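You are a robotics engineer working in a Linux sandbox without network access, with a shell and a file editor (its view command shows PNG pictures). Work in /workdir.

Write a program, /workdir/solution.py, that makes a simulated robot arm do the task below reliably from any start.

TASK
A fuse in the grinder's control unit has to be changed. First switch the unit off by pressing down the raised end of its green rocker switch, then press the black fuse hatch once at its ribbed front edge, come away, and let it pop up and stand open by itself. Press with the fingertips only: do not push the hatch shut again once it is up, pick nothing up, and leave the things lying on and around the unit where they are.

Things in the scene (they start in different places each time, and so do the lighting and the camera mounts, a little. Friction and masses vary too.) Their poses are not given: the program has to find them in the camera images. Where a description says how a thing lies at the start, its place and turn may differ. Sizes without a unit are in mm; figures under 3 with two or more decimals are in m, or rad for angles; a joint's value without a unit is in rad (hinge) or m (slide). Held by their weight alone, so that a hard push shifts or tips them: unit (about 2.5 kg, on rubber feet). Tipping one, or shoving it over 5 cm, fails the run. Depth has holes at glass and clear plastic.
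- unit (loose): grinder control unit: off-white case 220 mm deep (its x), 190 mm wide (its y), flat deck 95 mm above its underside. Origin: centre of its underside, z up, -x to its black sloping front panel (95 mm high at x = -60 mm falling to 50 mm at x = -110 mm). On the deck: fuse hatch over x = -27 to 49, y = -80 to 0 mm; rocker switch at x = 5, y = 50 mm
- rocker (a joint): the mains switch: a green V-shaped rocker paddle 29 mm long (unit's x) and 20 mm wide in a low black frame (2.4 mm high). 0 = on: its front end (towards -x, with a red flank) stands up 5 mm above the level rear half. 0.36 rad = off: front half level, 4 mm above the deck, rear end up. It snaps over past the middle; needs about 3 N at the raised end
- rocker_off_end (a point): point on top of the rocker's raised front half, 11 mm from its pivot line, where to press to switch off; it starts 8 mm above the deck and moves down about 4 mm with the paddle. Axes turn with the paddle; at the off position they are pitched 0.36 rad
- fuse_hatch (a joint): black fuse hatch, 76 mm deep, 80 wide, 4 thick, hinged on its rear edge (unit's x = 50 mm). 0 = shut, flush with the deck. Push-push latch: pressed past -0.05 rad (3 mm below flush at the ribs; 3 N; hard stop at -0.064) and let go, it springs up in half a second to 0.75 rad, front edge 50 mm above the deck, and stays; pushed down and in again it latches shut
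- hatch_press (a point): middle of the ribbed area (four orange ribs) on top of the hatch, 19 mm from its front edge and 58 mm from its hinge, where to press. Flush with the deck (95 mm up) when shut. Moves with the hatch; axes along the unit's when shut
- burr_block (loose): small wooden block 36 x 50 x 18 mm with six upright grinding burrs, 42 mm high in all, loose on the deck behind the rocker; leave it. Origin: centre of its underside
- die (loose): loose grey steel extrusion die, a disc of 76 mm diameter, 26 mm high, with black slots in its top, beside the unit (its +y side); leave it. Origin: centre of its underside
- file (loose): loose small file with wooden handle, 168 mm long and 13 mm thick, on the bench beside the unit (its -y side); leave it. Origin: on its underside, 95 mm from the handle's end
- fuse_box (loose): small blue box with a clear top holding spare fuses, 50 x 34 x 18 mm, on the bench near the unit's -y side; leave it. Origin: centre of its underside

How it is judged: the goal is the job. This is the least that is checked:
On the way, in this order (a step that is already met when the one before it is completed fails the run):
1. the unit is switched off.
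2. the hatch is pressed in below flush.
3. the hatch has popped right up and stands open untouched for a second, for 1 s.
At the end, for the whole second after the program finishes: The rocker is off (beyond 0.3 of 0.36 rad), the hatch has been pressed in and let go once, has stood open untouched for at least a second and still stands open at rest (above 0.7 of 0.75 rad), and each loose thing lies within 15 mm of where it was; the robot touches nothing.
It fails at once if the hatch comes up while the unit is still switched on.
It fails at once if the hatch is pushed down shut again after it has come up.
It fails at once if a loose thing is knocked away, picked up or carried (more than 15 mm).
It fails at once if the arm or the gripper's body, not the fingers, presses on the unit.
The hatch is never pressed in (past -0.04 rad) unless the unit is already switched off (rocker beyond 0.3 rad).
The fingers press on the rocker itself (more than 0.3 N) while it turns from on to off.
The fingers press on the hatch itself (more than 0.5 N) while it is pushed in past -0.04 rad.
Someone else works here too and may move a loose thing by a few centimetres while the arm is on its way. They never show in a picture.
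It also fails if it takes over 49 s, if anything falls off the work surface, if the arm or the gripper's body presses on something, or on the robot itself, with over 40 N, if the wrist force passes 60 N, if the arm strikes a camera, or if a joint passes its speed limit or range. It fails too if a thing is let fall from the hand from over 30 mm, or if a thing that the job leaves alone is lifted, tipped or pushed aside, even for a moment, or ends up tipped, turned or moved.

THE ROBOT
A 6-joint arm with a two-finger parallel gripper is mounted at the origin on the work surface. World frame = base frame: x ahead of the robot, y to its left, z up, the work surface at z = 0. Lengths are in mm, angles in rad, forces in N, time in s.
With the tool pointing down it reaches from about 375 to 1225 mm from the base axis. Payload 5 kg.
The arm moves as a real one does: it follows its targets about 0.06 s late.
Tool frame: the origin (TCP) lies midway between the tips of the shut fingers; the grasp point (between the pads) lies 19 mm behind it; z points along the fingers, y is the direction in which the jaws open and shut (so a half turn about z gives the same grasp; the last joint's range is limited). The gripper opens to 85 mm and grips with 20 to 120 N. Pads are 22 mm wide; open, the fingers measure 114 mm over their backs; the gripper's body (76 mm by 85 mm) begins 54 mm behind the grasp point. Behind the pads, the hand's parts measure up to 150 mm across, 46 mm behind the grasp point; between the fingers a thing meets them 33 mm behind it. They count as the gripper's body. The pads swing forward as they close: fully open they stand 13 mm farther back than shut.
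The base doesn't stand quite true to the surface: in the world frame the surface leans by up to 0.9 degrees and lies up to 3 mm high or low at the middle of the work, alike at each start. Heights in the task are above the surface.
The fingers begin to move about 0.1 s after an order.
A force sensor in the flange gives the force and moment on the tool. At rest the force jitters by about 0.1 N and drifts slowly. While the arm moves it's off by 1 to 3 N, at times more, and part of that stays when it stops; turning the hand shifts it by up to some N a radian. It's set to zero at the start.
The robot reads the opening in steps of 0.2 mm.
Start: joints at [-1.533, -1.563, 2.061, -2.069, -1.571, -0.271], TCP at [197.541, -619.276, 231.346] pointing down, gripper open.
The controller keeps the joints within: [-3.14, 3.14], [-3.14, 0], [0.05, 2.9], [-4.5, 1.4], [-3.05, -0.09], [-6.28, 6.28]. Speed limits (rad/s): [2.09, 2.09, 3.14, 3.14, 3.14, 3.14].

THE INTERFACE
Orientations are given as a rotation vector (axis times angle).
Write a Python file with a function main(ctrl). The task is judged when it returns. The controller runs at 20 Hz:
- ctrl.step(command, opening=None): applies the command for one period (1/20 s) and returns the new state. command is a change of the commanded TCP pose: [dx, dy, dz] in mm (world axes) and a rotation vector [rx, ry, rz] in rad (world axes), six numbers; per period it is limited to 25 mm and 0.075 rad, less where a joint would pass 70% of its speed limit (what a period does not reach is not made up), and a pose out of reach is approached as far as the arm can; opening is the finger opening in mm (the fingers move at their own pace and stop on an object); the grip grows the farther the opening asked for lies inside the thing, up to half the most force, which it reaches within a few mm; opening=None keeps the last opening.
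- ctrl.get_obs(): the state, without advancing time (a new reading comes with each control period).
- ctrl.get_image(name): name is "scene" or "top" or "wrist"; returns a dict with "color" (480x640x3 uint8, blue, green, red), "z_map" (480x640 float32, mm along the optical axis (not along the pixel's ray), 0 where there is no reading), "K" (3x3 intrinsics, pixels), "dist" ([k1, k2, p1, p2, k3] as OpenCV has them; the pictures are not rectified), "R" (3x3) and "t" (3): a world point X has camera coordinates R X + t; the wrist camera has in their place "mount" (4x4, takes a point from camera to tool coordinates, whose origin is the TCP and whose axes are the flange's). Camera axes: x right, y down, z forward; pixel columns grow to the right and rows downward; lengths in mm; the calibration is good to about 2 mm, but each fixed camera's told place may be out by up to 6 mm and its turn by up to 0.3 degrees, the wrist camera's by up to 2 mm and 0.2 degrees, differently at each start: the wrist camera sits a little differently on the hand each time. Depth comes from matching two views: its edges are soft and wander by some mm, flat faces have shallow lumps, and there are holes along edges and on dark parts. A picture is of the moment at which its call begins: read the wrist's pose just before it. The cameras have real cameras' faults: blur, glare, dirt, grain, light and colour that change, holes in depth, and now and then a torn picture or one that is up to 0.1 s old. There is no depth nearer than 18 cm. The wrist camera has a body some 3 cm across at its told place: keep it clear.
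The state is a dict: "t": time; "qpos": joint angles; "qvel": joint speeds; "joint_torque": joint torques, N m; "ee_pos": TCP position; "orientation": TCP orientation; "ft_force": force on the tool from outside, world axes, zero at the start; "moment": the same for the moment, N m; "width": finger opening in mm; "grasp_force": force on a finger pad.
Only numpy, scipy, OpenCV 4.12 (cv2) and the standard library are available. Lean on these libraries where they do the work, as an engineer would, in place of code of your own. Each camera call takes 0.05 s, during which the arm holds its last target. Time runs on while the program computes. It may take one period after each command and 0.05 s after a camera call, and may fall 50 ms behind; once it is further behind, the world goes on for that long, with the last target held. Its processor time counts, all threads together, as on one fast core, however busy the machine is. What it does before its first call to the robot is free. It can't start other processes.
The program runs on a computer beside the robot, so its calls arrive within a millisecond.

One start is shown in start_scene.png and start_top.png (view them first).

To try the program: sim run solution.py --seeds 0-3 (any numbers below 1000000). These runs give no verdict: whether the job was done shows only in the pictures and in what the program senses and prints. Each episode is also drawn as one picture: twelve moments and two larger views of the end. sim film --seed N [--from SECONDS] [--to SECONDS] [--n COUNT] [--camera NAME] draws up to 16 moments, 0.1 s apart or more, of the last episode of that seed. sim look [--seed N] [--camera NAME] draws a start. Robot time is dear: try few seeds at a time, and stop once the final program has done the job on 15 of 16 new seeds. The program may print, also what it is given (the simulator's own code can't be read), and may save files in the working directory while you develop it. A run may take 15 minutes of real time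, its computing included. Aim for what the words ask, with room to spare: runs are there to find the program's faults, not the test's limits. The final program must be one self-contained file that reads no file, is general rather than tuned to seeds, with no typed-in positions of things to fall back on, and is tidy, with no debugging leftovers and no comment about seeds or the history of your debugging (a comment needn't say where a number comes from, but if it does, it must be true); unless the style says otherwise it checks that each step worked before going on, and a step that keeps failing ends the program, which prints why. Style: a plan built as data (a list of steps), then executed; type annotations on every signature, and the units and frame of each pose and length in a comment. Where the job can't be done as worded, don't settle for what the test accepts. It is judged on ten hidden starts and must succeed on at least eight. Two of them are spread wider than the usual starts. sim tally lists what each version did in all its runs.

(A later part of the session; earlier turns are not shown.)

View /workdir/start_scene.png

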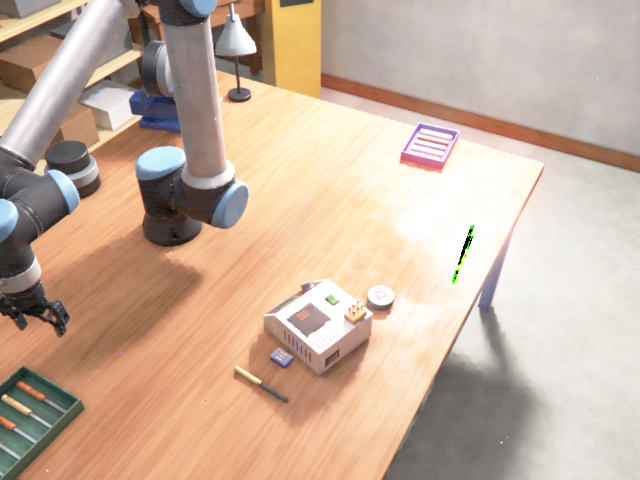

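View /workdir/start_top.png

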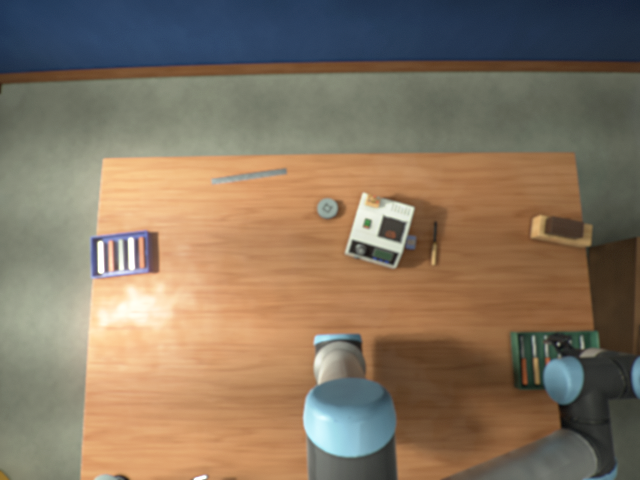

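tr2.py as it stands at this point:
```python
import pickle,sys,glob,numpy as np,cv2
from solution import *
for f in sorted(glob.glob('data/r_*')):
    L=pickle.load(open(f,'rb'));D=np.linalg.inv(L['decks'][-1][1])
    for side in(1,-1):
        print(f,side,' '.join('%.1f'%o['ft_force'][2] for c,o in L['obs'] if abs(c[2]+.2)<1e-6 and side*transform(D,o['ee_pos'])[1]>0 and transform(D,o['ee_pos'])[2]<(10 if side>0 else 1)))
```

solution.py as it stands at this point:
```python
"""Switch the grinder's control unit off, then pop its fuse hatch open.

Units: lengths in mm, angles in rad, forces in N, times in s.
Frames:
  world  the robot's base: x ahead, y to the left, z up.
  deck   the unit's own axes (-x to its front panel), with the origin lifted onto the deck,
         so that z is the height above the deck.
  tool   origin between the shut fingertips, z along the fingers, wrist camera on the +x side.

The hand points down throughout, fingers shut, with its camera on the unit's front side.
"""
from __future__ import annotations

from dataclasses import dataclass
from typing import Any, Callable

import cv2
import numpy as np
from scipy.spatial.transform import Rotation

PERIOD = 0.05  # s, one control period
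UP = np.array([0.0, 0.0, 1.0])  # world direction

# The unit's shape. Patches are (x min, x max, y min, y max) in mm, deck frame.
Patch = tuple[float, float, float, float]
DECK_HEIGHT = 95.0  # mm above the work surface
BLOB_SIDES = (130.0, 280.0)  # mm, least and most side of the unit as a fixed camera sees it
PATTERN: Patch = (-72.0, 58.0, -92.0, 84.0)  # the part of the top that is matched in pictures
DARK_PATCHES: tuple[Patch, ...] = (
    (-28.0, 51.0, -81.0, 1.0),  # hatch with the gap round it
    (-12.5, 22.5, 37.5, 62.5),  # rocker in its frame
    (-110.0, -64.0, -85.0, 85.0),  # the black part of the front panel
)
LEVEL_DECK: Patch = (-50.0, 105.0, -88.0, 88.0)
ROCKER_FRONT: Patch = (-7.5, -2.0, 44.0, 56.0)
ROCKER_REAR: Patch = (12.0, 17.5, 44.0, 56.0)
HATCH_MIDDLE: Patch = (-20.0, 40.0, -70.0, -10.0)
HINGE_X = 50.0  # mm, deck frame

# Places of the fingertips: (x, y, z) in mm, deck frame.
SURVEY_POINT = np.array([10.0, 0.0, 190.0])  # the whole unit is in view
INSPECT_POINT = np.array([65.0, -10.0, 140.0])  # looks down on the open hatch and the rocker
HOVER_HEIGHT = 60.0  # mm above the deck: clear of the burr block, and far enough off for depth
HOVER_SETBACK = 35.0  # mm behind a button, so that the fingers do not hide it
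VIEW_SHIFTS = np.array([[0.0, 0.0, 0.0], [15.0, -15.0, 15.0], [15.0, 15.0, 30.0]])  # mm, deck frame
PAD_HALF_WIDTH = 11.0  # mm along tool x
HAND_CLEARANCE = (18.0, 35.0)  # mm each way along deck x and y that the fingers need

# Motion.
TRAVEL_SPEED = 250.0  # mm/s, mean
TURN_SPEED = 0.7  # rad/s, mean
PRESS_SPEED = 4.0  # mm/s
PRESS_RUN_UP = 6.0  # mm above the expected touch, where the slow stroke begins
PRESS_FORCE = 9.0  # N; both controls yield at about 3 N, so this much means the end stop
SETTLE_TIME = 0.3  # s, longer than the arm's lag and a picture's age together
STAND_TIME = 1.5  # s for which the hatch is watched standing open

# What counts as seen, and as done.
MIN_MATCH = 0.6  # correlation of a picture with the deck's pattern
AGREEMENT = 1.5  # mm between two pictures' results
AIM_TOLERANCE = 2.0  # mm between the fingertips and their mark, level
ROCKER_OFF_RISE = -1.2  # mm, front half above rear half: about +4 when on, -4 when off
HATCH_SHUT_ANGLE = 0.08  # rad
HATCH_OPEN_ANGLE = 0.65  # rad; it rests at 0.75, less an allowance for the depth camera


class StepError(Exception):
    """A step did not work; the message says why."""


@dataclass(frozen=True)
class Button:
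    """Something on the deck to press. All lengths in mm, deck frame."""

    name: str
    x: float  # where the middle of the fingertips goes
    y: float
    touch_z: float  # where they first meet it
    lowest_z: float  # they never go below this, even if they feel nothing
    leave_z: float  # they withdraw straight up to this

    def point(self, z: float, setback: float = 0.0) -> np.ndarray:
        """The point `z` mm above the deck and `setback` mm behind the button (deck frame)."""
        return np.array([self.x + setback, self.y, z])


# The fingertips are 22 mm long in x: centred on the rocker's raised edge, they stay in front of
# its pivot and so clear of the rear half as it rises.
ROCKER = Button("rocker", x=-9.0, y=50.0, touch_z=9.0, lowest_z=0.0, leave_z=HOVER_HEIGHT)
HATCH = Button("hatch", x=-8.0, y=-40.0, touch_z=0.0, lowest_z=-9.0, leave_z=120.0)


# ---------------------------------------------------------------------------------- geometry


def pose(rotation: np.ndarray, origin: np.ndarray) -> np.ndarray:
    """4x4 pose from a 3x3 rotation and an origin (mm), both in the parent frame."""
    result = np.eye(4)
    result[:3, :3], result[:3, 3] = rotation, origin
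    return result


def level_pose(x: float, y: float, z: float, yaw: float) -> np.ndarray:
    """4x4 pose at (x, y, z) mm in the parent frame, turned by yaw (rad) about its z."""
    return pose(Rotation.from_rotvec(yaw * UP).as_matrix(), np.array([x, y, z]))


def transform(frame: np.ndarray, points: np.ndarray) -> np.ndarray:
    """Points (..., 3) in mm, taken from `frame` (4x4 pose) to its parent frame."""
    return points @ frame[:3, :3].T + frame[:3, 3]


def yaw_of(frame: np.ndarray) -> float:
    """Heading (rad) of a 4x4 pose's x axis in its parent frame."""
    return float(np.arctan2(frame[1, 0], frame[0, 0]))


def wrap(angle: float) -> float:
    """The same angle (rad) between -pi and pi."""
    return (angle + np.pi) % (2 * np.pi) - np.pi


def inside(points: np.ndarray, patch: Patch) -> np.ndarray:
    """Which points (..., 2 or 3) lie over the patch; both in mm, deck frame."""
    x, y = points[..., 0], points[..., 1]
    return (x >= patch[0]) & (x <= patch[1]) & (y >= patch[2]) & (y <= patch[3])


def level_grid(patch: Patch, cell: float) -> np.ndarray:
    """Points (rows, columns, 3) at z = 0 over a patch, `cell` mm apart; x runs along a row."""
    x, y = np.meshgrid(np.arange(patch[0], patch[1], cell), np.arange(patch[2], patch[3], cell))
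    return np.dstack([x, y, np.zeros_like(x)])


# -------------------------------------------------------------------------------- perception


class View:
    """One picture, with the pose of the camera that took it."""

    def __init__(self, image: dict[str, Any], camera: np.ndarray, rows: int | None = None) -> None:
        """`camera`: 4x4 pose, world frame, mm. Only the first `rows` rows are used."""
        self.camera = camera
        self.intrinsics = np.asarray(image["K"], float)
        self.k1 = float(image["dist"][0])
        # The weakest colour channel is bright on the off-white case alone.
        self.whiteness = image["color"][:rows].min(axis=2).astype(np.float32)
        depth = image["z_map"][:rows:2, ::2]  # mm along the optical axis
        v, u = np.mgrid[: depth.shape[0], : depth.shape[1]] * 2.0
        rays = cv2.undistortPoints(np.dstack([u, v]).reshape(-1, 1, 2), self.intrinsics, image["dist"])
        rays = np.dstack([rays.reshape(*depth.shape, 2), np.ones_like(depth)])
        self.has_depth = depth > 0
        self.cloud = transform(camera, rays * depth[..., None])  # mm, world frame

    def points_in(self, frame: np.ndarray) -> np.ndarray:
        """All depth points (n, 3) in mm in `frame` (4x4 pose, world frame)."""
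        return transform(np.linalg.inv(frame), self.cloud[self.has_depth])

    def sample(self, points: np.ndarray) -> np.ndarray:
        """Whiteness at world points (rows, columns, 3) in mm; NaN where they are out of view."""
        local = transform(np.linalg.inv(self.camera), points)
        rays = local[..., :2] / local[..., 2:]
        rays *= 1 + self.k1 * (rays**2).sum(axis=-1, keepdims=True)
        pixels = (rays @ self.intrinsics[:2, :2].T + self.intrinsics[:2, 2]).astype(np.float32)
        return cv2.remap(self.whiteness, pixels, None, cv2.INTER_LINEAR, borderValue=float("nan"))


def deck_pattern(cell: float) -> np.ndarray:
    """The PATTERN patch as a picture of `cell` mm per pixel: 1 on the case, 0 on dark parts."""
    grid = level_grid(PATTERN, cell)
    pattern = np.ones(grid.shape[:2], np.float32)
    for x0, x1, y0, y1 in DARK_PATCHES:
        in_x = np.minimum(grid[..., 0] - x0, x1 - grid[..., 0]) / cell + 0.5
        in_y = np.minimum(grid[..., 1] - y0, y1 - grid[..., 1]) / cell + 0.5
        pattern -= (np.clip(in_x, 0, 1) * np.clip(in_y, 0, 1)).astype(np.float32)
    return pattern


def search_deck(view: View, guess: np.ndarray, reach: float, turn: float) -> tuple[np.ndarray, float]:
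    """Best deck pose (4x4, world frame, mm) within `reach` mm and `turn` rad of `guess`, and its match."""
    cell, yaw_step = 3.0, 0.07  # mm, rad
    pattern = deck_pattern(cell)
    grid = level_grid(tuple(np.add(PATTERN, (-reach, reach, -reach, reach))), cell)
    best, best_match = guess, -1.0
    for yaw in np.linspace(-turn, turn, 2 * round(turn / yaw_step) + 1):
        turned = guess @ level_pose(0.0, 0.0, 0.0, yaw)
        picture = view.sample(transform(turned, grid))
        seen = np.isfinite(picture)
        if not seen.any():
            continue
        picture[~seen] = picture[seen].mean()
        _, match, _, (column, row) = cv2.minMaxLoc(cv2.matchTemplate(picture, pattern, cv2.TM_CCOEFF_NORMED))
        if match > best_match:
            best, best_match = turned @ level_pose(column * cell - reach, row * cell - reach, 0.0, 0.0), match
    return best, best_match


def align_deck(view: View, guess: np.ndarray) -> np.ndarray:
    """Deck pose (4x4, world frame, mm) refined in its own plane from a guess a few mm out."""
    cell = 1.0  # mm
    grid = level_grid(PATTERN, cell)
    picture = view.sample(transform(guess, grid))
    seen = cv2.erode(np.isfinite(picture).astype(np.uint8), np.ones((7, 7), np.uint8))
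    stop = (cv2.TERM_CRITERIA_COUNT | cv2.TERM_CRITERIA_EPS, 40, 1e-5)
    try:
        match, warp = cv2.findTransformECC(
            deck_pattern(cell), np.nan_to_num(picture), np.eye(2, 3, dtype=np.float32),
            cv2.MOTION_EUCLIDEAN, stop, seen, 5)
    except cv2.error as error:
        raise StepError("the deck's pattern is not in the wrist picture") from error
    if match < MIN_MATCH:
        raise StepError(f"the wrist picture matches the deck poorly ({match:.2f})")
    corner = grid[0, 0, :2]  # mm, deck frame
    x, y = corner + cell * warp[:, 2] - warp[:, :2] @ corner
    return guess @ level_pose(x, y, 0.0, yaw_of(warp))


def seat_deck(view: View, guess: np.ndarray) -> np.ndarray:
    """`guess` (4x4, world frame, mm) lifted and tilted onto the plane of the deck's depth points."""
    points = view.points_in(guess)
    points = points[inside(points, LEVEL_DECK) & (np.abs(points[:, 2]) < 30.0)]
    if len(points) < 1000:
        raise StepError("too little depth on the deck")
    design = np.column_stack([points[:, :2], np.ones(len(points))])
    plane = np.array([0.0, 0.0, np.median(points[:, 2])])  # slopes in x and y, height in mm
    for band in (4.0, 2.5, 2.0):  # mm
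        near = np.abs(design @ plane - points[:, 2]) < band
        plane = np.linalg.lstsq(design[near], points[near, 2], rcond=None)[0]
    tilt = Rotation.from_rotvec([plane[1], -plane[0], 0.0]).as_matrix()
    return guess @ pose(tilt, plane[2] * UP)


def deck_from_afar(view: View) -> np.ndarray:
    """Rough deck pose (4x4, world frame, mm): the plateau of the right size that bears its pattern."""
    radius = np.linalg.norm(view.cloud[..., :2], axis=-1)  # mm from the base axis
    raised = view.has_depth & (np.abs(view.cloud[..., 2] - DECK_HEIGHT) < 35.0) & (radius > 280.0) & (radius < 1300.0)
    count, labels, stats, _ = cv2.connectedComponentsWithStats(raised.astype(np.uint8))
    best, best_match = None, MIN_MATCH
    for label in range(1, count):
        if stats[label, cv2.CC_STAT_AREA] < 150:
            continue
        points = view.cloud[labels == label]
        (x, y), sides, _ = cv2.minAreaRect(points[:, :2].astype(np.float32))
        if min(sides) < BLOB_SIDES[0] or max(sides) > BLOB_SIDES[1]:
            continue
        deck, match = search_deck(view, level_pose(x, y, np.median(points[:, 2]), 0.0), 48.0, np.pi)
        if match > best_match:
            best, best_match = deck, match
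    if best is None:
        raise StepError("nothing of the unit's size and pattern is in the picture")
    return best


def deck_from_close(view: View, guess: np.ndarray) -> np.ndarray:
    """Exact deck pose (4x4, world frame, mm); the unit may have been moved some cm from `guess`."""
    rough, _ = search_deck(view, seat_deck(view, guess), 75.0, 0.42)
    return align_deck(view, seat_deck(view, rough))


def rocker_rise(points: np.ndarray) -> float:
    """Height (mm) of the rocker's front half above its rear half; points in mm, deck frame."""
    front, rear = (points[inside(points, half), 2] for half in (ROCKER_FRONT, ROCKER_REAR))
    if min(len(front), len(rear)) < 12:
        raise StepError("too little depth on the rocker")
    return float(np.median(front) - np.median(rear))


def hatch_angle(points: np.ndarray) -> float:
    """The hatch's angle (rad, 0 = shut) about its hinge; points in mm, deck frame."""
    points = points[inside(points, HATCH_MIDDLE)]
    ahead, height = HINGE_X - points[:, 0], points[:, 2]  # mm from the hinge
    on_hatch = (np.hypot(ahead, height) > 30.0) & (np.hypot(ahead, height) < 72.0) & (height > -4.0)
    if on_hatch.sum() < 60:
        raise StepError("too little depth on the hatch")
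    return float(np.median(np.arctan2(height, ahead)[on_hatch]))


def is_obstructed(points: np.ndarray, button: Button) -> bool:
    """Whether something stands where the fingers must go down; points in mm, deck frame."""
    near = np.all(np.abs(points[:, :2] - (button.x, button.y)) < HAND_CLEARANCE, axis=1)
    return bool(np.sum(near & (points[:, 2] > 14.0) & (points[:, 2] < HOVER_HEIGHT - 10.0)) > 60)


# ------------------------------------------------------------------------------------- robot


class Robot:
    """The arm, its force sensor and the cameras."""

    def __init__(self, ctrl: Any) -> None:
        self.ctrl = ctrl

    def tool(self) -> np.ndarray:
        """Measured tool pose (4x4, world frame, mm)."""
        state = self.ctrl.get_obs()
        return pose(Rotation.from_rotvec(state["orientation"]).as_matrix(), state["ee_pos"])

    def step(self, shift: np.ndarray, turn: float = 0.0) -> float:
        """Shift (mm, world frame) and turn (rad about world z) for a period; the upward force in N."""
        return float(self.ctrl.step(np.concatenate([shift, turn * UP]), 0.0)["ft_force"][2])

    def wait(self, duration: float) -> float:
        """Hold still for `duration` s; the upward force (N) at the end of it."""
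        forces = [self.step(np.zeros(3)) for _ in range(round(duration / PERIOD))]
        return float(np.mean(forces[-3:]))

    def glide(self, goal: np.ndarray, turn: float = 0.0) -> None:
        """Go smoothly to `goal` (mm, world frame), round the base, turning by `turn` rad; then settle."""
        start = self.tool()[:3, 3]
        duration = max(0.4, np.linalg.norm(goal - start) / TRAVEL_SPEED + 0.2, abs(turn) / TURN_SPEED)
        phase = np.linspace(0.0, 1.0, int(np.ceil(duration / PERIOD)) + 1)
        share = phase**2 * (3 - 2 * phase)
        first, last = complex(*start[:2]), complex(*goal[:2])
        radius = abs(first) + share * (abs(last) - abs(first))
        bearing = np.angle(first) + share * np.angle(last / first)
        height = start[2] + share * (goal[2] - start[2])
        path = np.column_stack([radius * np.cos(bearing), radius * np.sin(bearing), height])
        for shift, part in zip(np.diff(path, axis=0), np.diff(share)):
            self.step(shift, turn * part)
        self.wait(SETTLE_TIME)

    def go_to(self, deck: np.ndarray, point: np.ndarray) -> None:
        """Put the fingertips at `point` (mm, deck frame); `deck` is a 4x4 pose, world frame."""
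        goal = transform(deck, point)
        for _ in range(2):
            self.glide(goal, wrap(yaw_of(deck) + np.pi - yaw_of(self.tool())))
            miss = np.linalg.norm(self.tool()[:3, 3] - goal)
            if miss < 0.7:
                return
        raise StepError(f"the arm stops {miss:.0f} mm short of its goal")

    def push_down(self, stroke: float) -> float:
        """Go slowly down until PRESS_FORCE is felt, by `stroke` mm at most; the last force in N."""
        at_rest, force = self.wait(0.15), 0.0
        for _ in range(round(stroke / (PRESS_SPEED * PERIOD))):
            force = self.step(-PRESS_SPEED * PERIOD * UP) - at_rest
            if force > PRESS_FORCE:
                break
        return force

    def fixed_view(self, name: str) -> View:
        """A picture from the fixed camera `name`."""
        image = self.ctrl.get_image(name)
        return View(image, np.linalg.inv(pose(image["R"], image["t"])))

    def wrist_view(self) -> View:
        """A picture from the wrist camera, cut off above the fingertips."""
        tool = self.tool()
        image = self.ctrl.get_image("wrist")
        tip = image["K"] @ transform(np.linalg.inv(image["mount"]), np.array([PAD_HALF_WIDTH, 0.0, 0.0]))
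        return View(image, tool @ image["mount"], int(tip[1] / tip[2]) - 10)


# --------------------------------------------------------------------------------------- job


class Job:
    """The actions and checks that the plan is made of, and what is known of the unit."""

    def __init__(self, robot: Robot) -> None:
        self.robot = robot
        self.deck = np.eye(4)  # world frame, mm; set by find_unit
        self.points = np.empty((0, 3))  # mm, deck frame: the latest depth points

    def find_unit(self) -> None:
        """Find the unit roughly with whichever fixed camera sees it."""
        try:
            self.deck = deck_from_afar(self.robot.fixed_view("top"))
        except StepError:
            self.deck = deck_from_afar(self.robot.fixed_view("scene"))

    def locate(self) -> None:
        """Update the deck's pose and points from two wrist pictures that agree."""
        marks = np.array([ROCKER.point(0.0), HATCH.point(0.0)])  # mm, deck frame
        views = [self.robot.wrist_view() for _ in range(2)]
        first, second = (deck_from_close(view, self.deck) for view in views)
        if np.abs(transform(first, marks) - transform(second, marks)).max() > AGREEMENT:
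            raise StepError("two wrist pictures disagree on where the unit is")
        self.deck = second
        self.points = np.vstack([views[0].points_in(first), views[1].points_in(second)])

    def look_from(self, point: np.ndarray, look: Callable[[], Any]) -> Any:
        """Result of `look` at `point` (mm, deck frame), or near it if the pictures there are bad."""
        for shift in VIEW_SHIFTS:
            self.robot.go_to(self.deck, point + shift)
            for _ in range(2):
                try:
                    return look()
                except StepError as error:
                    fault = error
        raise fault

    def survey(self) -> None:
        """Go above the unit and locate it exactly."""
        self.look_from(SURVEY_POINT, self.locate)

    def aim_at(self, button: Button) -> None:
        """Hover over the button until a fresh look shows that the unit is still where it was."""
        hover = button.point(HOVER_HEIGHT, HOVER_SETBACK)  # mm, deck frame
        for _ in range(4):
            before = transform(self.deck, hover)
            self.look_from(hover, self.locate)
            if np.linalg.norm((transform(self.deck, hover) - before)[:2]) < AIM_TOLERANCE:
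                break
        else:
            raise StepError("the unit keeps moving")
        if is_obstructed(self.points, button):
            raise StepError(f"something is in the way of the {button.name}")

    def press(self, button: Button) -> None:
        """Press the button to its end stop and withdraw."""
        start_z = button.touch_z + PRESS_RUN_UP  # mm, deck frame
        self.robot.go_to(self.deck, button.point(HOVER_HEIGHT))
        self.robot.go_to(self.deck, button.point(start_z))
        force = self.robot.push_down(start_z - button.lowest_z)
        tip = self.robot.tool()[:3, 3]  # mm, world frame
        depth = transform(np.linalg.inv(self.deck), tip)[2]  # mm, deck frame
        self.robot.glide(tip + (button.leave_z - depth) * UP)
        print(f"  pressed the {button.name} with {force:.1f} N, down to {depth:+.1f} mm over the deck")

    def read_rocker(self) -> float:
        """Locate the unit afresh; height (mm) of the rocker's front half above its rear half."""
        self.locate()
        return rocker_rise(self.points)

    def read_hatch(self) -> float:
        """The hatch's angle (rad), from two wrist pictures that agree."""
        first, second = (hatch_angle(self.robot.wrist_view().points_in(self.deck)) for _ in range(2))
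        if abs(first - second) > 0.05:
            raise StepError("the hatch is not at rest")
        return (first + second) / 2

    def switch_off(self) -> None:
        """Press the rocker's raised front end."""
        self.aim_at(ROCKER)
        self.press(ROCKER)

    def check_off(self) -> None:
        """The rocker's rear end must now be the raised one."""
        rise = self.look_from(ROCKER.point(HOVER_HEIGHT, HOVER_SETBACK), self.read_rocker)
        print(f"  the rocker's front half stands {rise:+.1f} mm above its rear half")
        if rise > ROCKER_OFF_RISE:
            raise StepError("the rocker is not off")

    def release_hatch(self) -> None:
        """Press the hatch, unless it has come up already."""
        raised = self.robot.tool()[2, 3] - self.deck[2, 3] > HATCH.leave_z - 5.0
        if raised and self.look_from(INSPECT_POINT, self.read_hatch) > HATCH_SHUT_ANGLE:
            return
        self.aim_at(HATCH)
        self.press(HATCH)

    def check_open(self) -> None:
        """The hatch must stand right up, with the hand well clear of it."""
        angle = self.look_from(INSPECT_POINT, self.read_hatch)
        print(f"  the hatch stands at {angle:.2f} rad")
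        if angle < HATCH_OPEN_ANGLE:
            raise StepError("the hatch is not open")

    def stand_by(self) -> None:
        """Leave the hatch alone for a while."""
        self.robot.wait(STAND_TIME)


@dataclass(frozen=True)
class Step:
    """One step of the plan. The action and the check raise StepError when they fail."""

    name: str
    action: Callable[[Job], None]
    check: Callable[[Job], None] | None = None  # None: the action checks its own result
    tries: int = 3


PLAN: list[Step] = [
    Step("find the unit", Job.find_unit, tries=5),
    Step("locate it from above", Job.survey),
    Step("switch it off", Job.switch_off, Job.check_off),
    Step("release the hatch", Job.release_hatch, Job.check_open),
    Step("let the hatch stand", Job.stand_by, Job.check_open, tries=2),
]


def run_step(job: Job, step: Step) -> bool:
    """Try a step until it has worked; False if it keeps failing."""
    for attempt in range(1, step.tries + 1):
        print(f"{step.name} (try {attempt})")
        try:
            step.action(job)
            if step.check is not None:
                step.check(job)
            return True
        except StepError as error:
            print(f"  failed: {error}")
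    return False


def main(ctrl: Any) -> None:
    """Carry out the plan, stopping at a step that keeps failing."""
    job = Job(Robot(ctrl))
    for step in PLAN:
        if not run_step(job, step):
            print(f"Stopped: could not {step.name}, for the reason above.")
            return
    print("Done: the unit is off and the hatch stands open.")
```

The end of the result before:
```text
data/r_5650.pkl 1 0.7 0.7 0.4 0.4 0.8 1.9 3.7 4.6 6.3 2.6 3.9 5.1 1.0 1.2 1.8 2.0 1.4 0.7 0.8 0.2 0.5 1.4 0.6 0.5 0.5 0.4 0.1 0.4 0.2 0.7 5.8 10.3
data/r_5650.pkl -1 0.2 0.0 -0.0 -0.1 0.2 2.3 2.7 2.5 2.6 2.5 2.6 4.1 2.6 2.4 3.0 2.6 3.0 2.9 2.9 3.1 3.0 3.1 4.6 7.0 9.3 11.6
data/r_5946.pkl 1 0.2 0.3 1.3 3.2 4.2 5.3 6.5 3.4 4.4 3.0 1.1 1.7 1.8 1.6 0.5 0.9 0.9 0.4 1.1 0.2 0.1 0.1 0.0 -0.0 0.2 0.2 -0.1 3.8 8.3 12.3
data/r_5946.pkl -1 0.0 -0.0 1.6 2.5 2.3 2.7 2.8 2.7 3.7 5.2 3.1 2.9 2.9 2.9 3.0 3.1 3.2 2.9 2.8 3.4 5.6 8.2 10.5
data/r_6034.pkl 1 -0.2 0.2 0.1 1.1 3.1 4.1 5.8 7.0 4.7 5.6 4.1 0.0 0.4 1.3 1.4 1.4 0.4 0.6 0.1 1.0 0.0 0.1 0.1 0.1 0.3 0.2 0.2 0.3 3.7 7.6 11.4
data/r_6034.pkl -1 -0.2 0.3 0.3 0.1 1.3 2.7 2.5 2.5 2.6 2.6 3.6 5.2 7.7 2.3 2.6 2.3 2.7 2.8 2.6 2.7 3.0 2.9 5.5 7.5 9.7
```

```bash
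cd /workdir; python3 - <<'E'
s=open('solution.py').read()
def r(a,b):
    global s
    assert a in s,a
    s=s.replace(a,b)
r("PRESS_FORCE = 9.0  # N; both controls yield at about 3 N, so this much means the end stop",
  "PRESS_FORCE = 15.0  # N, the end stop: both controls yield at 3 N, or up to 8 N with friction")
r('''def deck_from_close(view: View, guess: np.ndarray) -> np.ndarray:
    """Exact deck pose (4x4, world frame, mm); the unit may have been moved some cm from `guess`."""
    rough, _ = search_deck(view, seat_deck(view, guess), 75.0, 0.42)''',
'''def deck_from_close(view: View, guess: np.ndarray, turn: float) -> np.ndarray:
    """Exact deck pose (4x4, world frame, mm), up to CLOSE_REACH and `turn` rad away from `guess`."""
    rough, _ = search_deck(view, seat_deck(view, guess), CLOSE_REACH, turn)''')
r("0.0), 48.0, np.pi)","0.0), FAR_REACH, np.pi)")
r("# What counts as seen, and as done.\n","""# How far round a guess the deck's pattern is sought.
FAR_REACH = 48.0  # mm along deck x and y, round the middle of a plateau
CLOSE_REACH = 75.0  # mm along deck x and y; someone may have moved the unit
CLOSE_TURN = 0.42  # rad

# What counts as seen, and as done.
""")
r("def locate(self) -> None:\n        \"\"\"Update the deck's pose and points from two wrist pictures that agree.\"\"\"",
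  "def locate(self, turn: float = CLOSE_TURN) -> None:\n        \"\"\"Update the deck's pose, turned by up to `turn` rad, from two wrist pictures that agree.\"\"\"")
r("deck_from_close(view, self.deck) for","deck_from_close(view, self.deck, turn) for")
r('''locate it exactly."""
        self.look_from(SURVEY_POINT, self.locate)''','''locate it exactly, whichever way round it stands."""
        self.look_from(SURVEY_POINT, lambda: self.locate(np.pi))''')
r('''        """Press the hatch, unless it has come up already."""
        raised = self.robot.tool()[2, 3] - self.deck[2, 3] > HATCH.leave_z - 5.0
        if raised and self.look_from(INSPECT_POINT, self.read_hatch) > HATCH_SHUT_ANGLE:
            return
        self.aim_at(HATCH)
''','''        """Press the hatch; a second time only if it is seen to be still shut."""
        if self.hatch_pressed and self.look_from(INSPECT_POINT, self.read_hatch) > HATCH_SHUT_ANGLE:
            return
        self.aim_at(HATCH)
        self.hatch_pressed = True
''')
r("the latest depth points\n","the latest depth points\n        self.hatch_pressed = False\n")
open('solution.py','w').write(s)
s=open('rec.txt').read()
r("def loc(self):\n        try: l0(self)","def loc(self,*a):\n        b=self.deck\n        try: l0(self,*a)")
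r("round(yaw_of(self.deck),3))","round(yaw_of(self.deck),3),'shift',(self.deck-b)[:3,3].round(1),round(yaw_of(self.deck)-yaw_of(b),3))")
open('rec.txt','w').write(s)
E
cat solution.py rec.txt > dev.py; sim run dev.py --seeds 3-8 | grep -v "try 1"; python3 tr2.py
```

```text
seed 3: ran (22.39 s, 0.39 s of it while the program computed)
  peaks (forces smoothed over 0.04 s; joint_speed as a share of its limit): {'wrist_N': 21.2, 'joint_speed': 0.43}
  printed:
       t=3.79 [455.2  -1.2  96.6] 0.349 shift [-1.9  3.4  0.7] 0.0
       t=4.99 [454.7  -0.   96.5] 0.336 shift [-0.6  1.2 -0.1] -0.013
      pressed the rocker with 19.5 N, down to +2.7 mm over the deck
       t=11.29 [4.547e+02 1.000e-01 9.650e+01] 0.334 shift [0.  0.1 0. ] -0.002
      the rocker's front half stands -3.9 mm above its rear half
       t=12.29 [455.3  -1.   96.2] 0.344 shift [ 0.5 -1.1 -0.3] 0.01
      pressed the hatch with 16.1 N, down to -5.0 mm over the deck
      the hatch stands at 0.75 rad
      the hatch stands at 0.75 rad
    Done: the unit is off and the hatch stands open.
    saved 4552
seed 4: ran (20.95 s, 0.25 s of it while the program computed)
  peaks (forces smoothed over 0.04 s; joint_speed as a share of its limit): {'wrist_N': 20.14, 'joint_speed': 0.5}
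  printed:
       t=4.10 [515.3   3.3  93.1] -0.466 shift [ 4.8 -1.   2.8] 0.022
       t=5.30 [515.3   4.3  93.5] -0.471 shift [-0.   0.9  0.4] -0.004
      pressed the rocker with 19.1 N, down to +6.2 mm over the deck
       t=10.75 [515.4   4.2  93.5] -0.473 shift [ 0. -0. -0.] -0.002
      the rocker's front half stands -3.6 mm above its rear half
       t=11.75 [514.8   3.3  93.4] -0.467 shift [-0.6 -0.9 -0.2] 0.006
      pressed the hatch with 16.6 N, down to -1.7 mm over the deck
      the hatch stands at 0.76 rad
      the hatch stands at 0.76 rad
    Done: the unit is off and the hatch stands open.
    saved 5153
seed 5: ran (21.63 s, 0.28 s of it while the program computed)
  peaks (forces smoothed over 0.04 s; joint_speed as a share of its limit): {'wrist_N': 18.55, 'joint_speed': 0.42}
  printed:
       t=4.33 [501.5 160.7  94.7] 0.202 shift [-1.2 -0.9  3.8] -0.007
       t=5.48 [501.2 161.5  94.9] 0.193 shift [-0.3  0.8  0.1] -0.009
      pressed the rocker with 17.9 N, down to +5.1 mm over the deck
       t=11.18 [501.3 161.5  94.9] 0.19 shift [ 0.  0. -0.] -0.002
      the rocker's front half stands -4.0 mm above its rear half
       t=12.18 [501.6 160.9  94.7] 0.192 shift [ 0.3 -0.6 -0.1] 0.002
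      pressed the hatch with 15.8 N, down to -2.6 mm over the deck
      the hatch stands at 0.74 rad
      the hatch stands at 0.74 rad
    Done: the unit is off and the hatch stands open.
    saved 5015
seed 6: ran (22.22 s, 0.27 s of it while the program computed)
  peaks (forces smoothed over 0.04 s; joint_speed as a share of its limit): {'wrist_N': 19.54, 'joint_speed': 0.47}
  printed:
       t=3.87 [557.    8.4  96.6] 0.008 shift [3.9 1.2 1.4] 0.008
       t=5.07 [556.8  10.1  97.1] -0.0 shift [-0.2  1.7  0.5] -0.008
      pressed the rocker with 18.0 N, down to +3.2 mm over the deck
       t=11.27 [557.   10.2  97.1] 0.001 shift [0.2 0.1 0. ] 0.001
      the rocker's front half stands -4.0 mm above its rear half
       t=12.27 [556.9   8.8  96.8] 0.006 shift [-0.1 -1.5 -0.3] 0.005
      pressed the hatch with 15.7 N, down to -4.6 mm over the deck
      the hatch stands at 0.76 rad
      the hatch stands at 0.76 rad
    Done: the unit is off and the hatch stands open.
    saved 5570
seed 7: ran (21.95 s, 0.25 s of it while the program computed)
  peaks (forces smoothed over 0.04 s; joint_speed as a share of its limit): {'wrist_N': 20.64, 'joint_speed': 0.5}
  printed:
       t=4.05 [454.1  28.9  94.8] -0.464 shift [ 3.7 -0.5  0.9] 0.025
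       t=5.25 [454.2  30.1  95. ] -0.471 shift [0.  1.1 0.2] -0.007
      pressed the rocker with 19.3 N, down to +4.1 mm over the deck
       t=11.25 [454.3  30.   95. ] -0.473 shift [ 0.1 -0.1  0. ] -0.002
      the rocker's front half stands -3.9 mm above its rear half
       t=12.25 [453.5  29.   94.9] -0.468 shift [-0.8 -1.  -0.1] 0.006
      pressed the hatch with 17.3 N, down to -3.7 mm over the deck
      the hatch stands at 0.76 rad
      the hatch stands at 0.76 rad
    Done: the unit is off and the hatch stands open.
    saved 4541
seed 8: ran (22.41 s, 0.21 s of it while the program computed)
  peaks (forces smoothed over 0.04 s; joint_speed as a share of its limit): {'wrist_N': 18.62, 'joint_speed': 0.5}
  printed:
       t=3.81 [483.   55.1  97.4] -0.143 shift [ 1.2  2.2 -1.2] -0.004
       t=5.01 [483.   55.8  96.8] -0.147 shift [ 0.   0.7 -0.6] -0.004
      pressed the rocker with 17.7 N, down to +2.7 mm over the deck
       t=11.31 [483.   55.8  96.8] -0.149 shift [ 0. -0. -0.] -0.002
      the rocker's front half stands -3.8 mm above its rear half
       t=12.31 [482.8  54.4  96.8] -0.142 shift [-0.2 -1.3  0. ] 0.007
      pressed the hatch with 16.8 N, down to -5.1 mm over the deck
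      the hatch stands at 0.75 rad
      the hatch stands at 0.75 rad
    Done: the unit is off and the hatch stands open.
    saved 4829
seed 3 drawn, picture: /workdir/pics/film_15_3.png
seed 4 drawn, picture: /workdir/pics/film_15_4.png
seed 5 drawn, picture: /workdir/pics/film_15_5.png
seed 6 drawn, picture: /workdir/pics/film_15_6.png
seed 7 drawn, picture: /workdir/pics/film_15_7.png
seed 8 drawn, picture: /workdir/pics/film_15_8.png
6 run
data/r_4541.pkl 1 -0.0 0.0 1.7 3.0 4.7 6.3 4.6 3.3 3.1 1.0 0.9 1.6 1.4 0.6 0.5 0.5 0.1 0.3 0.5 -0.0 0.0 -0.1 0.2 0.1 0.0 0.1 0.6 5.8 10.6 15.2 19.9
data/r_4541.pkl -1 -0.1 0.1 1.7 2.7 2.5 2.6 2.4 2.6 4.2 5.9 3.5 2.9 2.8 2.8 3.0 3.0 3.2 3.3 3.4 3.2 5.7 7.7 10.3 12.7 14.6 17.6
data/r_4552.pkl 1 0.0 -0.2 -0.0 0.0 0.0 -0.3 -0.4 -0.1 1.1 3.1 4.2 5.3 1.5 1.1 1.9 2.4 0.4 0.6 1.0 0.1 0.4 -0.3 -0.1 0.4 0.2 -0.1 -0.2 -0.1 -0.2 -0.4 -0.2 -0.1 -0.1 4.5 9.7 14.7 19.6
data/r_4552.pkl -1 -0.1 0.1 0.1 0.0 -0.1 -0.3 -0.3 -0.3 -0.4 1.1 2.2 2.1 2.3 2.3 2.3 3.0 3.3 2.6 2.2 2.6 2.6 2.8 3.0 2.6 2.9 2.8 2.6 4.6 6.8 9.3 11.2 13.7 15.9
data/r_4829.pkl 1 0.3 0.3 0.7 0.3 0.6 0.3 0.4 -0.0 0.3 0.9 2.7 4.2 5.7 2.9 6.1 4.5 3.7 0.4 0.9 1.7 1.6 1.8 0.9 0.9 0.5 0.9 -0.0 0.2 0.1 0.4 0.3 0.1 0.3 0.0 3.2 8.3 13.1 17.7
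data/r_4829.pkl -1 0.0 0.4 0.2 0.2 -0.1 0.2 0.5 0.3 0.0 0.9 2.6 2.3 2.6 2.6 2.6 3.4 4.9 2.8 2.9 2.7 3.0 3.0 2.7 2.9 2.8 2.7 2.9 4.9 7.3 9.4 12.4 14.7 17.2
data/r_5015.pkl 1 2.6 3.7 4.7 1.0 1.0 1.0 1.7 0.5 0.8 1.5 0.6 0.6 1.0 0.5 0.4 0.6 0.5 0.5 0.8 0.7 0.5 5.0 9.5 13.8 18.0
data/r_5015.pkl -1 2.9 2.8 3.8 5.5 2.8 2.7 2.8 2.7 2.7 2.8 2.5 2.6 2.7 2.8 4.6 6.8 9.1 11.5 13.6 15.9
data/r_5153.pkl 1 1.1 1.7 0.1 0.5 0.1 0.2 0.0 -0.2 0.0 -0.0 -0.2 0.2 0.1 0.3 0.4 1.4 6.6 11.0 15.1 19.4
data/r_5153.pkl -1 2.8 3.0 3.2 3.2 2.8 3.0 2.9 2.8 2.9 5.2 7.7 10.0 12.0 14.9 17.2
data/r_5570.pkl 1 0.3 0.1 0.4 0.5 0.5 0.4 2.1 3.6 4.9 6.1 2.8 4.1 5.3 1.7 1.5 1.3 1.9 0.9 0.9 0.6 0.6 0.6 1.0 0.5 0.1 0.0 0.4 0.1 -0.1 0.1 0.5 5.6 10.3 14.3 18.1
data/r_5570.pkl -1 0.2 0.5 0.3 0.5 0.6 0.5 0.3 2.3 2.7 2.6 2.9 2.8 2.5 3.5 4.9 2.9 3.0 2.9 2.8 3.3 3.1 3.3 2.9 2.8 3.1 5.0 7.2 9.7 11.8 13.5 16.0
data/r_5650.pkl 1 0.7 0.7 0.4 0.4 0.8 1.9 3.7 4.6 6.3 2.6 3.9 5.1 1.0 1.2 1.8 2.0 1.4 0.7 0.8 0.2 0.5 1.4 0.6 0.5 0.5 0.4 0.1 0.4 0.2 0.7 5.8 10.3
data/r_5650.pkl -1 0.2 0.0 -0.0 -0.1 0.2 2.3 2.7 2.5 2.6 2.5 2.6 4.1 2.6 2.4 3.0 2.6 3.0 2.9 2.9 3.1 3.0 3.1 4.6 7.0 9.3 11.6
data/r_5946.pkl 1 0.2 0.3 1.3 3.2 4.2 5.3 6.5 3.4 4.4 3.0 1.1 1.7 1.8 1.6 0.5 0.9 0.9 0.4 1.1 0.2 0.1 0.1 0.0 -0.0 0.2 0.2 -0.1 3.8 8.3 12.3
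data/r_5946.pkl -1 0.0 -0.0 1.6 2.5 2.3 2.7 2.8 2.7 3.7 5.2 3.1 2.9 2.9 2.9 3.0 3.1 3.2 2.9 2.8 3.4 5.6 8.2 10.5
data/r_6034.pkl 1 -0.2 0.2 0.1 1.1 3.1 4.1 5.8 7.0 4.7 5.6 4.1 0.0 0.4 1.3 1.4 1.4 0.4 0.6 0.1 1.0 0.0 0.1 0.1 0.1 0.3 0.2 0.2 0.3 3.7 7.6 11.4
data/r_6034.pkl -1 -0.2 0.3 0.3 0.1 1.3 2.7 2.5 2.5 2.6 2.6 3.6 5.2 7.7 2.3 2.6 2.3 2.7 2.8 2.6 2.7 3.0 2.9 5.5 7.5 9.7
```

```bash
cd /workdir; cat > off3.py <<'E'
import pickle,glob,numpy as np,cv2
import solution as S
from solution import *
rng=np.random.default_rng(0)
ecc=cv2.findTransformECC;last=[0]
def spy(*a):
    r=ecc(*a);last[0]=r[0];return r
cv2.findTransformECC=spy
tiles=[]
def view(o,im): return View(im,pose(Rotation.from_rotvec(o['orientation']).as_matrix(),o['ee_pos'])@im['mount'],278)
M=np.array([ROCKER.point(0),HATCH.point(0)])
for f in sorted(glob.glob('data/r_*')):
    L=pickle.load(open(f,'rb'));row=[];print(f)
    for j,(n,D) in enumerate(L['decks']):
        _,o,im=L['img'][n-1];v=view(o,im);deck_from_close(v,D,.42);m=last[0];P=v.points_in(D)
        res={}
        for mode in('move','glare'):
            e=[]
            for _ in range(6):
                a=rng.uniform(0,6.3);g=D@level_pose(55*np.cos(a),55*np.sin(a),0,rng.uniform(-.3,.3));vv=v
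                if mode=='glare':
                    yy,xx=np.mgrid[:480,:640];c=rng.uniform((100,50),(540,250));i2=dict(im)
                    i2['color']=np.clip(im['color']+140*np.exp(-((xx-c[0])**2+(yy-c[1])**2)/2/55**2)[...,None],0,255).astype(np.uint8);vv=view(o,i2)
                try:e.append('%.1f'%np.abs(transform(deck_from_close(vv,g,.42),M)-transform(D,M)).max()+('(%.2f)'%last[0] if mode=='glare' else ''))
                except StepError:e.append('rej')
            res[mode]=' '.join(e)
        print('  ',j,'ecc %.2f'%m,'n',inside(P,ROCKER_FRONT).sum(),inside(P,ROCKER_REAR).sum(),res)
        if j!=2:row.append(cv2.resize(im['color'],(320,240)))
    row.append(cv2.resize(L['img'][-1][2]['color'],(320,240)));tiles.append(np.vstack(row))
cv2.imwrite('v.png',cv2.resize(np.hstack(tiles),None,fx=.7,fy=.7,interpolation=cv2.INTER_AREA))
E
python3 off3.py
```

View /workdir/v.png

```text
data/r_4541.pkl
   0 ecc 0.96 n 35 32 {'move': '0.0 0.0 0.0 0.0 0.0 0.0', 'glare': '0.6(0.93) 1.0(0.90) 0.7(0.90) 0.0(0.96) 0.5(0.92) 1.0(0.92)'}
   1 ecc 0.96 n 87 84 {'move': '0.1 0.1 0.1 0.1 0.0 0.1', 'glare': '0.1(0.96) 0.3(0.95) 0.3(0.95) 1.2(0.89) 1.2(0.92) 0.4(0.94)'}
   2 ecc 0.96 n 92 93 {'move': '0.0 0.1 0.1 0.0 0.0 0.0', 'glare': '0.4(0.95) 0.1(0.96) 0.0(0.96) 0.0(0.96) 0.2(0.95) 0.5(0.90)'}
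   3 ecc 0.95 n 87 101 {'move': '0.1 0.1 0.1 0.1 0.1 0.1', 'glare': '0.4(0.91) 0.1(0.95) 1.4(0.90) 1.1(0.93) 0.3(0.94) 0.2(0.95)'}
data/r_4552.pkl
   0 ecc 0.95 n 36 31 {'move': '0.1 0.1 0.0 0.1 0.1 0.0', 'glare': '0.5(0.94) 0.7(0.91) 1.0(0.84) 0.5(0.87) 0.2(0.94) 0.1(0.94)'}
   1 ecc 0.94 n 84 87 {'move': '0.0 0.0 0.1 0.0 0.0 0.1', 'glare': '0.1(0.94) 0.0(0.94) 0.3(0.93) 0.0(0.94) 1.1(0.91) 1.5(0.89)'}
   2 ecc 0.94 n 90 87 {'move': '0.0 0.0 0.0 0.0 0.0 0.0', 'glare': '0.2(0.93) 1.7(0.85) 0.1(0.88) 0.2(0.94) 0.6(0.92) 0.5(0.93)'}
   3 ecc 0.95 n 90 81 {'move': '0.1 0.1 0.1 0.1 0.0 0.0', 'glare': '0.1(0.95) 0.7(0.93) 0.1(0.93) 0.1(0.92) 0.5(0.93) 1.2(0.86)'}
data/r_4829.pkl
   0 ecc 0.97 n 36 33 {'move': '0.1 0.0 0.0 0.0 0.1 0.0', 'glare': '0.5(0.97) 1.0(0.92) 0.9(0.94) 0.5(0.95) 1.0(0.92) 0.2(0.97)'}
   1 ecc 0.96 n 82 81 {'move': '0.2 0.2 0.2 0.1 0.1 0.0', 'glare': '1.1(0.94) 0.2(0.95) 0.9(0.95) 0.1(0.96) 0.7(0.94) 0.1(0.96)'}
   2 ecc 0.96 n 89 87 {'move': '0.1 0.1 0.0 0.0 0.1 0.1', 'glare': '0.3(0.94) 0.3(0.94) 0.0(0.96) 0.4(0.94) 0.1(0.96) 0.1(0.96)'}
   3 ecc 0.96 n 95 92 {'move': '0.1 0.0 0.0 0.0 0.0 0.0', 'glare': '0.2(0.91) 0.2(0.92) 0.6(0.95) 0.2(0.96) 1.0(0.93) 0.7(0.89)'}
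data/r_5015.pkl
   0 ecc 0.93 n 36 36 {'move': '0.0 0.0 0.0 0.0 0.1 0.1', 'glare': '1.3(0.83) 0.4(0.88) 0.8(0.84) 1.8(0.84) 2.3(0.77) 1.0(0.87)'}
   1 ecc 0.89 n 84 85 {'move': '0.0 0.0 0.0 0.0 0.0 0.0', 'glare': '0.4(0.82) 0.4(0.82) 0.5(0.87) 0.3(0.82) 0.7(0.76) 0.0(0.89)'}
   2 ecc 0.90 n 89 94 {'move': '0.0 0.0 0.0 0.0 0.0 0.1', 'glare': '0.5(0.83) 1.0(0.93) 0.3(0.83) 0.0(0.90) 0.4(0.93) 1.4(0.76)'}
   3 ecc 0.92 n 94 86 {'move': '0.1 0.0 0.1 0.1 0.1 0.0', 'glare': '0.5(0.88) 1.1(0.85) 0.3(0.94) 0.4(0.89) 1.5(0.84) 0.6(0.92)'}
data/r_5153.pkl
   0 ecc 0.96 n 33 35 {'move': '0.0 0.0 0.0 0.0 0.0 0.0', 'glare': '0.0(0.96) 0.3(0.95) 0.1(0.96) 0.4(0.93) 0.9(0.95) 0.8(0.92)'}
   1 ecc 0.97 n 82 84 {'move': '0.0 0.0 0.1 0.1 0.0 0.1', 'glare': '0.1(0.96) 0.6(0.95) 0.9(0.95) 1.1(0.94) 0.0(0.97) 0.0(0.97)'}
   2 ecc 0.96 n 87 97 {'move': '0.0 0.1 0.0 0.0 0.0 0.1', 'glare': '0.1(0.96) 0.1(0.96) 0.0(0.96) 0.0(0.96) 0.1(0.94) 0.1(0.96)'}
   3 ecc 0.96 n 93 95 {'move': '0.1 0.1 0.0 0.0 0.1 0.1', 'glare': '0.2(0.94) 0.7(0.95) 0.1(0.95) 0.2(0.95) 0.2(0.91) 0.2(0.96)'}
data/r_5570.pkl
   0 ecc 0.96 n 35 35 {'move': '0.0 0.1 0.0 0.0 0.0 0.0', 'glare': '0.1(0.96) 1.6(0.90) 0.4(0.93) 0.2(0.94) 1.3(0.84) 1.4(0.93)'}
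   1 ecc 0.95 n 86 84 {'move': '0.1 0.1 0.0 0.1 0.1 0.0', 'glare': '0.4(0.94) 0.2(0.95) 0.4(0.95) 0.1(0.96) 0.1(0.96) 0.1(0.96)'}
   2 ecc 0.96 n 88 92 {'move': '0.1 0.1 0.1 0.0 0.1 0.1', 'glare': '0.2(0.95) 1.2(0.94) 0.2(0.95) 0.8(0.90) 0.9(0.94) 0.2(0.95)'}
   3 ecc 0.95 n 92 96 {'move': '0.1 0.1 0.0 0.1 0.0 0.1', 'glare': '1.0(0.90) 0.1(0.90) 0.3(0.96) 0.4(0.94) 0.5(0.94) 0.4(0.94)'}
data/r_5650.pkl
   0 ecc 0.85 n 35 37 {'move': '0.1 0.0 0.0 0.0 0.1 0.0', 'glare': '1.0(0.77) 0.6(0.79) 1.3(0.73) 2.0(0.78) 1.4(0.73) 0.9(0.75)'}
   1 ecc 0.89 n 83 77 {'move': '0.0 0.0 0.1 0.1 0.0 0.0', 'glare': '2.7(0.79) 1.6(0.85) 2.6(0.78) 0.5(0.88) 1.3(0.78) 1.5(0.85)'}
   2 ecc 0.93 n 89 78 {'move': '0.0 0.0 0.0 0.0 0.0 0.0', 'glare': '0.5(0.92) 2.1(0.80) 0.0(0.93) 0.2(0.92) 1.5(0.74) 0.7(0.87)'}
   3 ecc 0.92 n 92 92 {'move': '0.0 0.0 0.0 0.0 0.0 0.0', 'glare': '0.6(0.88) 1.1(0.81) 1.6(0.64) 1.4(0.87) 2.9(0.76) 0.8(0.85)'}
data/r_5946.pkl
   0 ecc 0.95 n 34 30 {'move': '0.0 0.1 0.1 0.1 0.1 0.1', 'glare': '0.8(0.96) 0.6(0.96) 4.3(0.83) 0.8(0.86) 0.5(0.93) 0.9(0.96)'}
   1 ecc 0.96 n 87 84 {'move': '0.1 0.1 0.1 0.1 0.1 0.0', 'glare': '1.6(0.85) 0.0(0.96) 0.1(0.96) 1.6(0.85) 0.1(0.96) 1.7(0.90)'}
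   2 ecc 0.96 n 88 91 {'move': '0.0 0.1 0.0 0.1 0.0 0.1', 'glare': '0.3(0.95) 0.3(0.93) 0.3(0.94) 1.1(0.86) 0.0(0.96) 0.3(0.94)'}
   3 ecc 0.96 n 92 101 {'move': '0.1 0.0 0.0 0.1 0.1 0.1', 'glare': '0.7(0.87) 0.2(0.93) 0.4(0.93) 0.2(0.93) 1.2(0.90) 0.2(0.95)'}
data/r_6034.pkl
   0 ecc 0.97 n 34 35 {'move': '0.2 0.0 0.0 0.0 0.1 0.0', 'glare': '0.5(0.88) 1.1(0.75) 0.3(0.95) 0.9(0.62) 1.1(0.78) 0.1(0.96)'}
   1 ecc 0.97 n 90 84 {'move': '0.0 0.1 0.0 0.0 0.0 0.0', 'glare': '0.1(0.97) 0.0(0.97) 0.1(0.91) 1.0(0.87) 0.1(0.97) 0.1(0.97)'}
   2 ecc 0.96 n 89 94 {'move': '0.1 0.0 0.1 0.1 0.1 0.1', 'glare': '0.3(0.95) 0.1(0.96) 0.4(0.86) 0.3(0.96) 0.4(0.95) 0.1(0.97)'}
   3 ecc 0.97 n 88 100 {'move': '0.1 0.2 0.1 0.1 0.2 0.1', 'glare': '1.1(0.84) 0.6(0.92) 0.7(0.90) 0.3(0.96) 0.2(0.93) 0.3(0.97)'}
```

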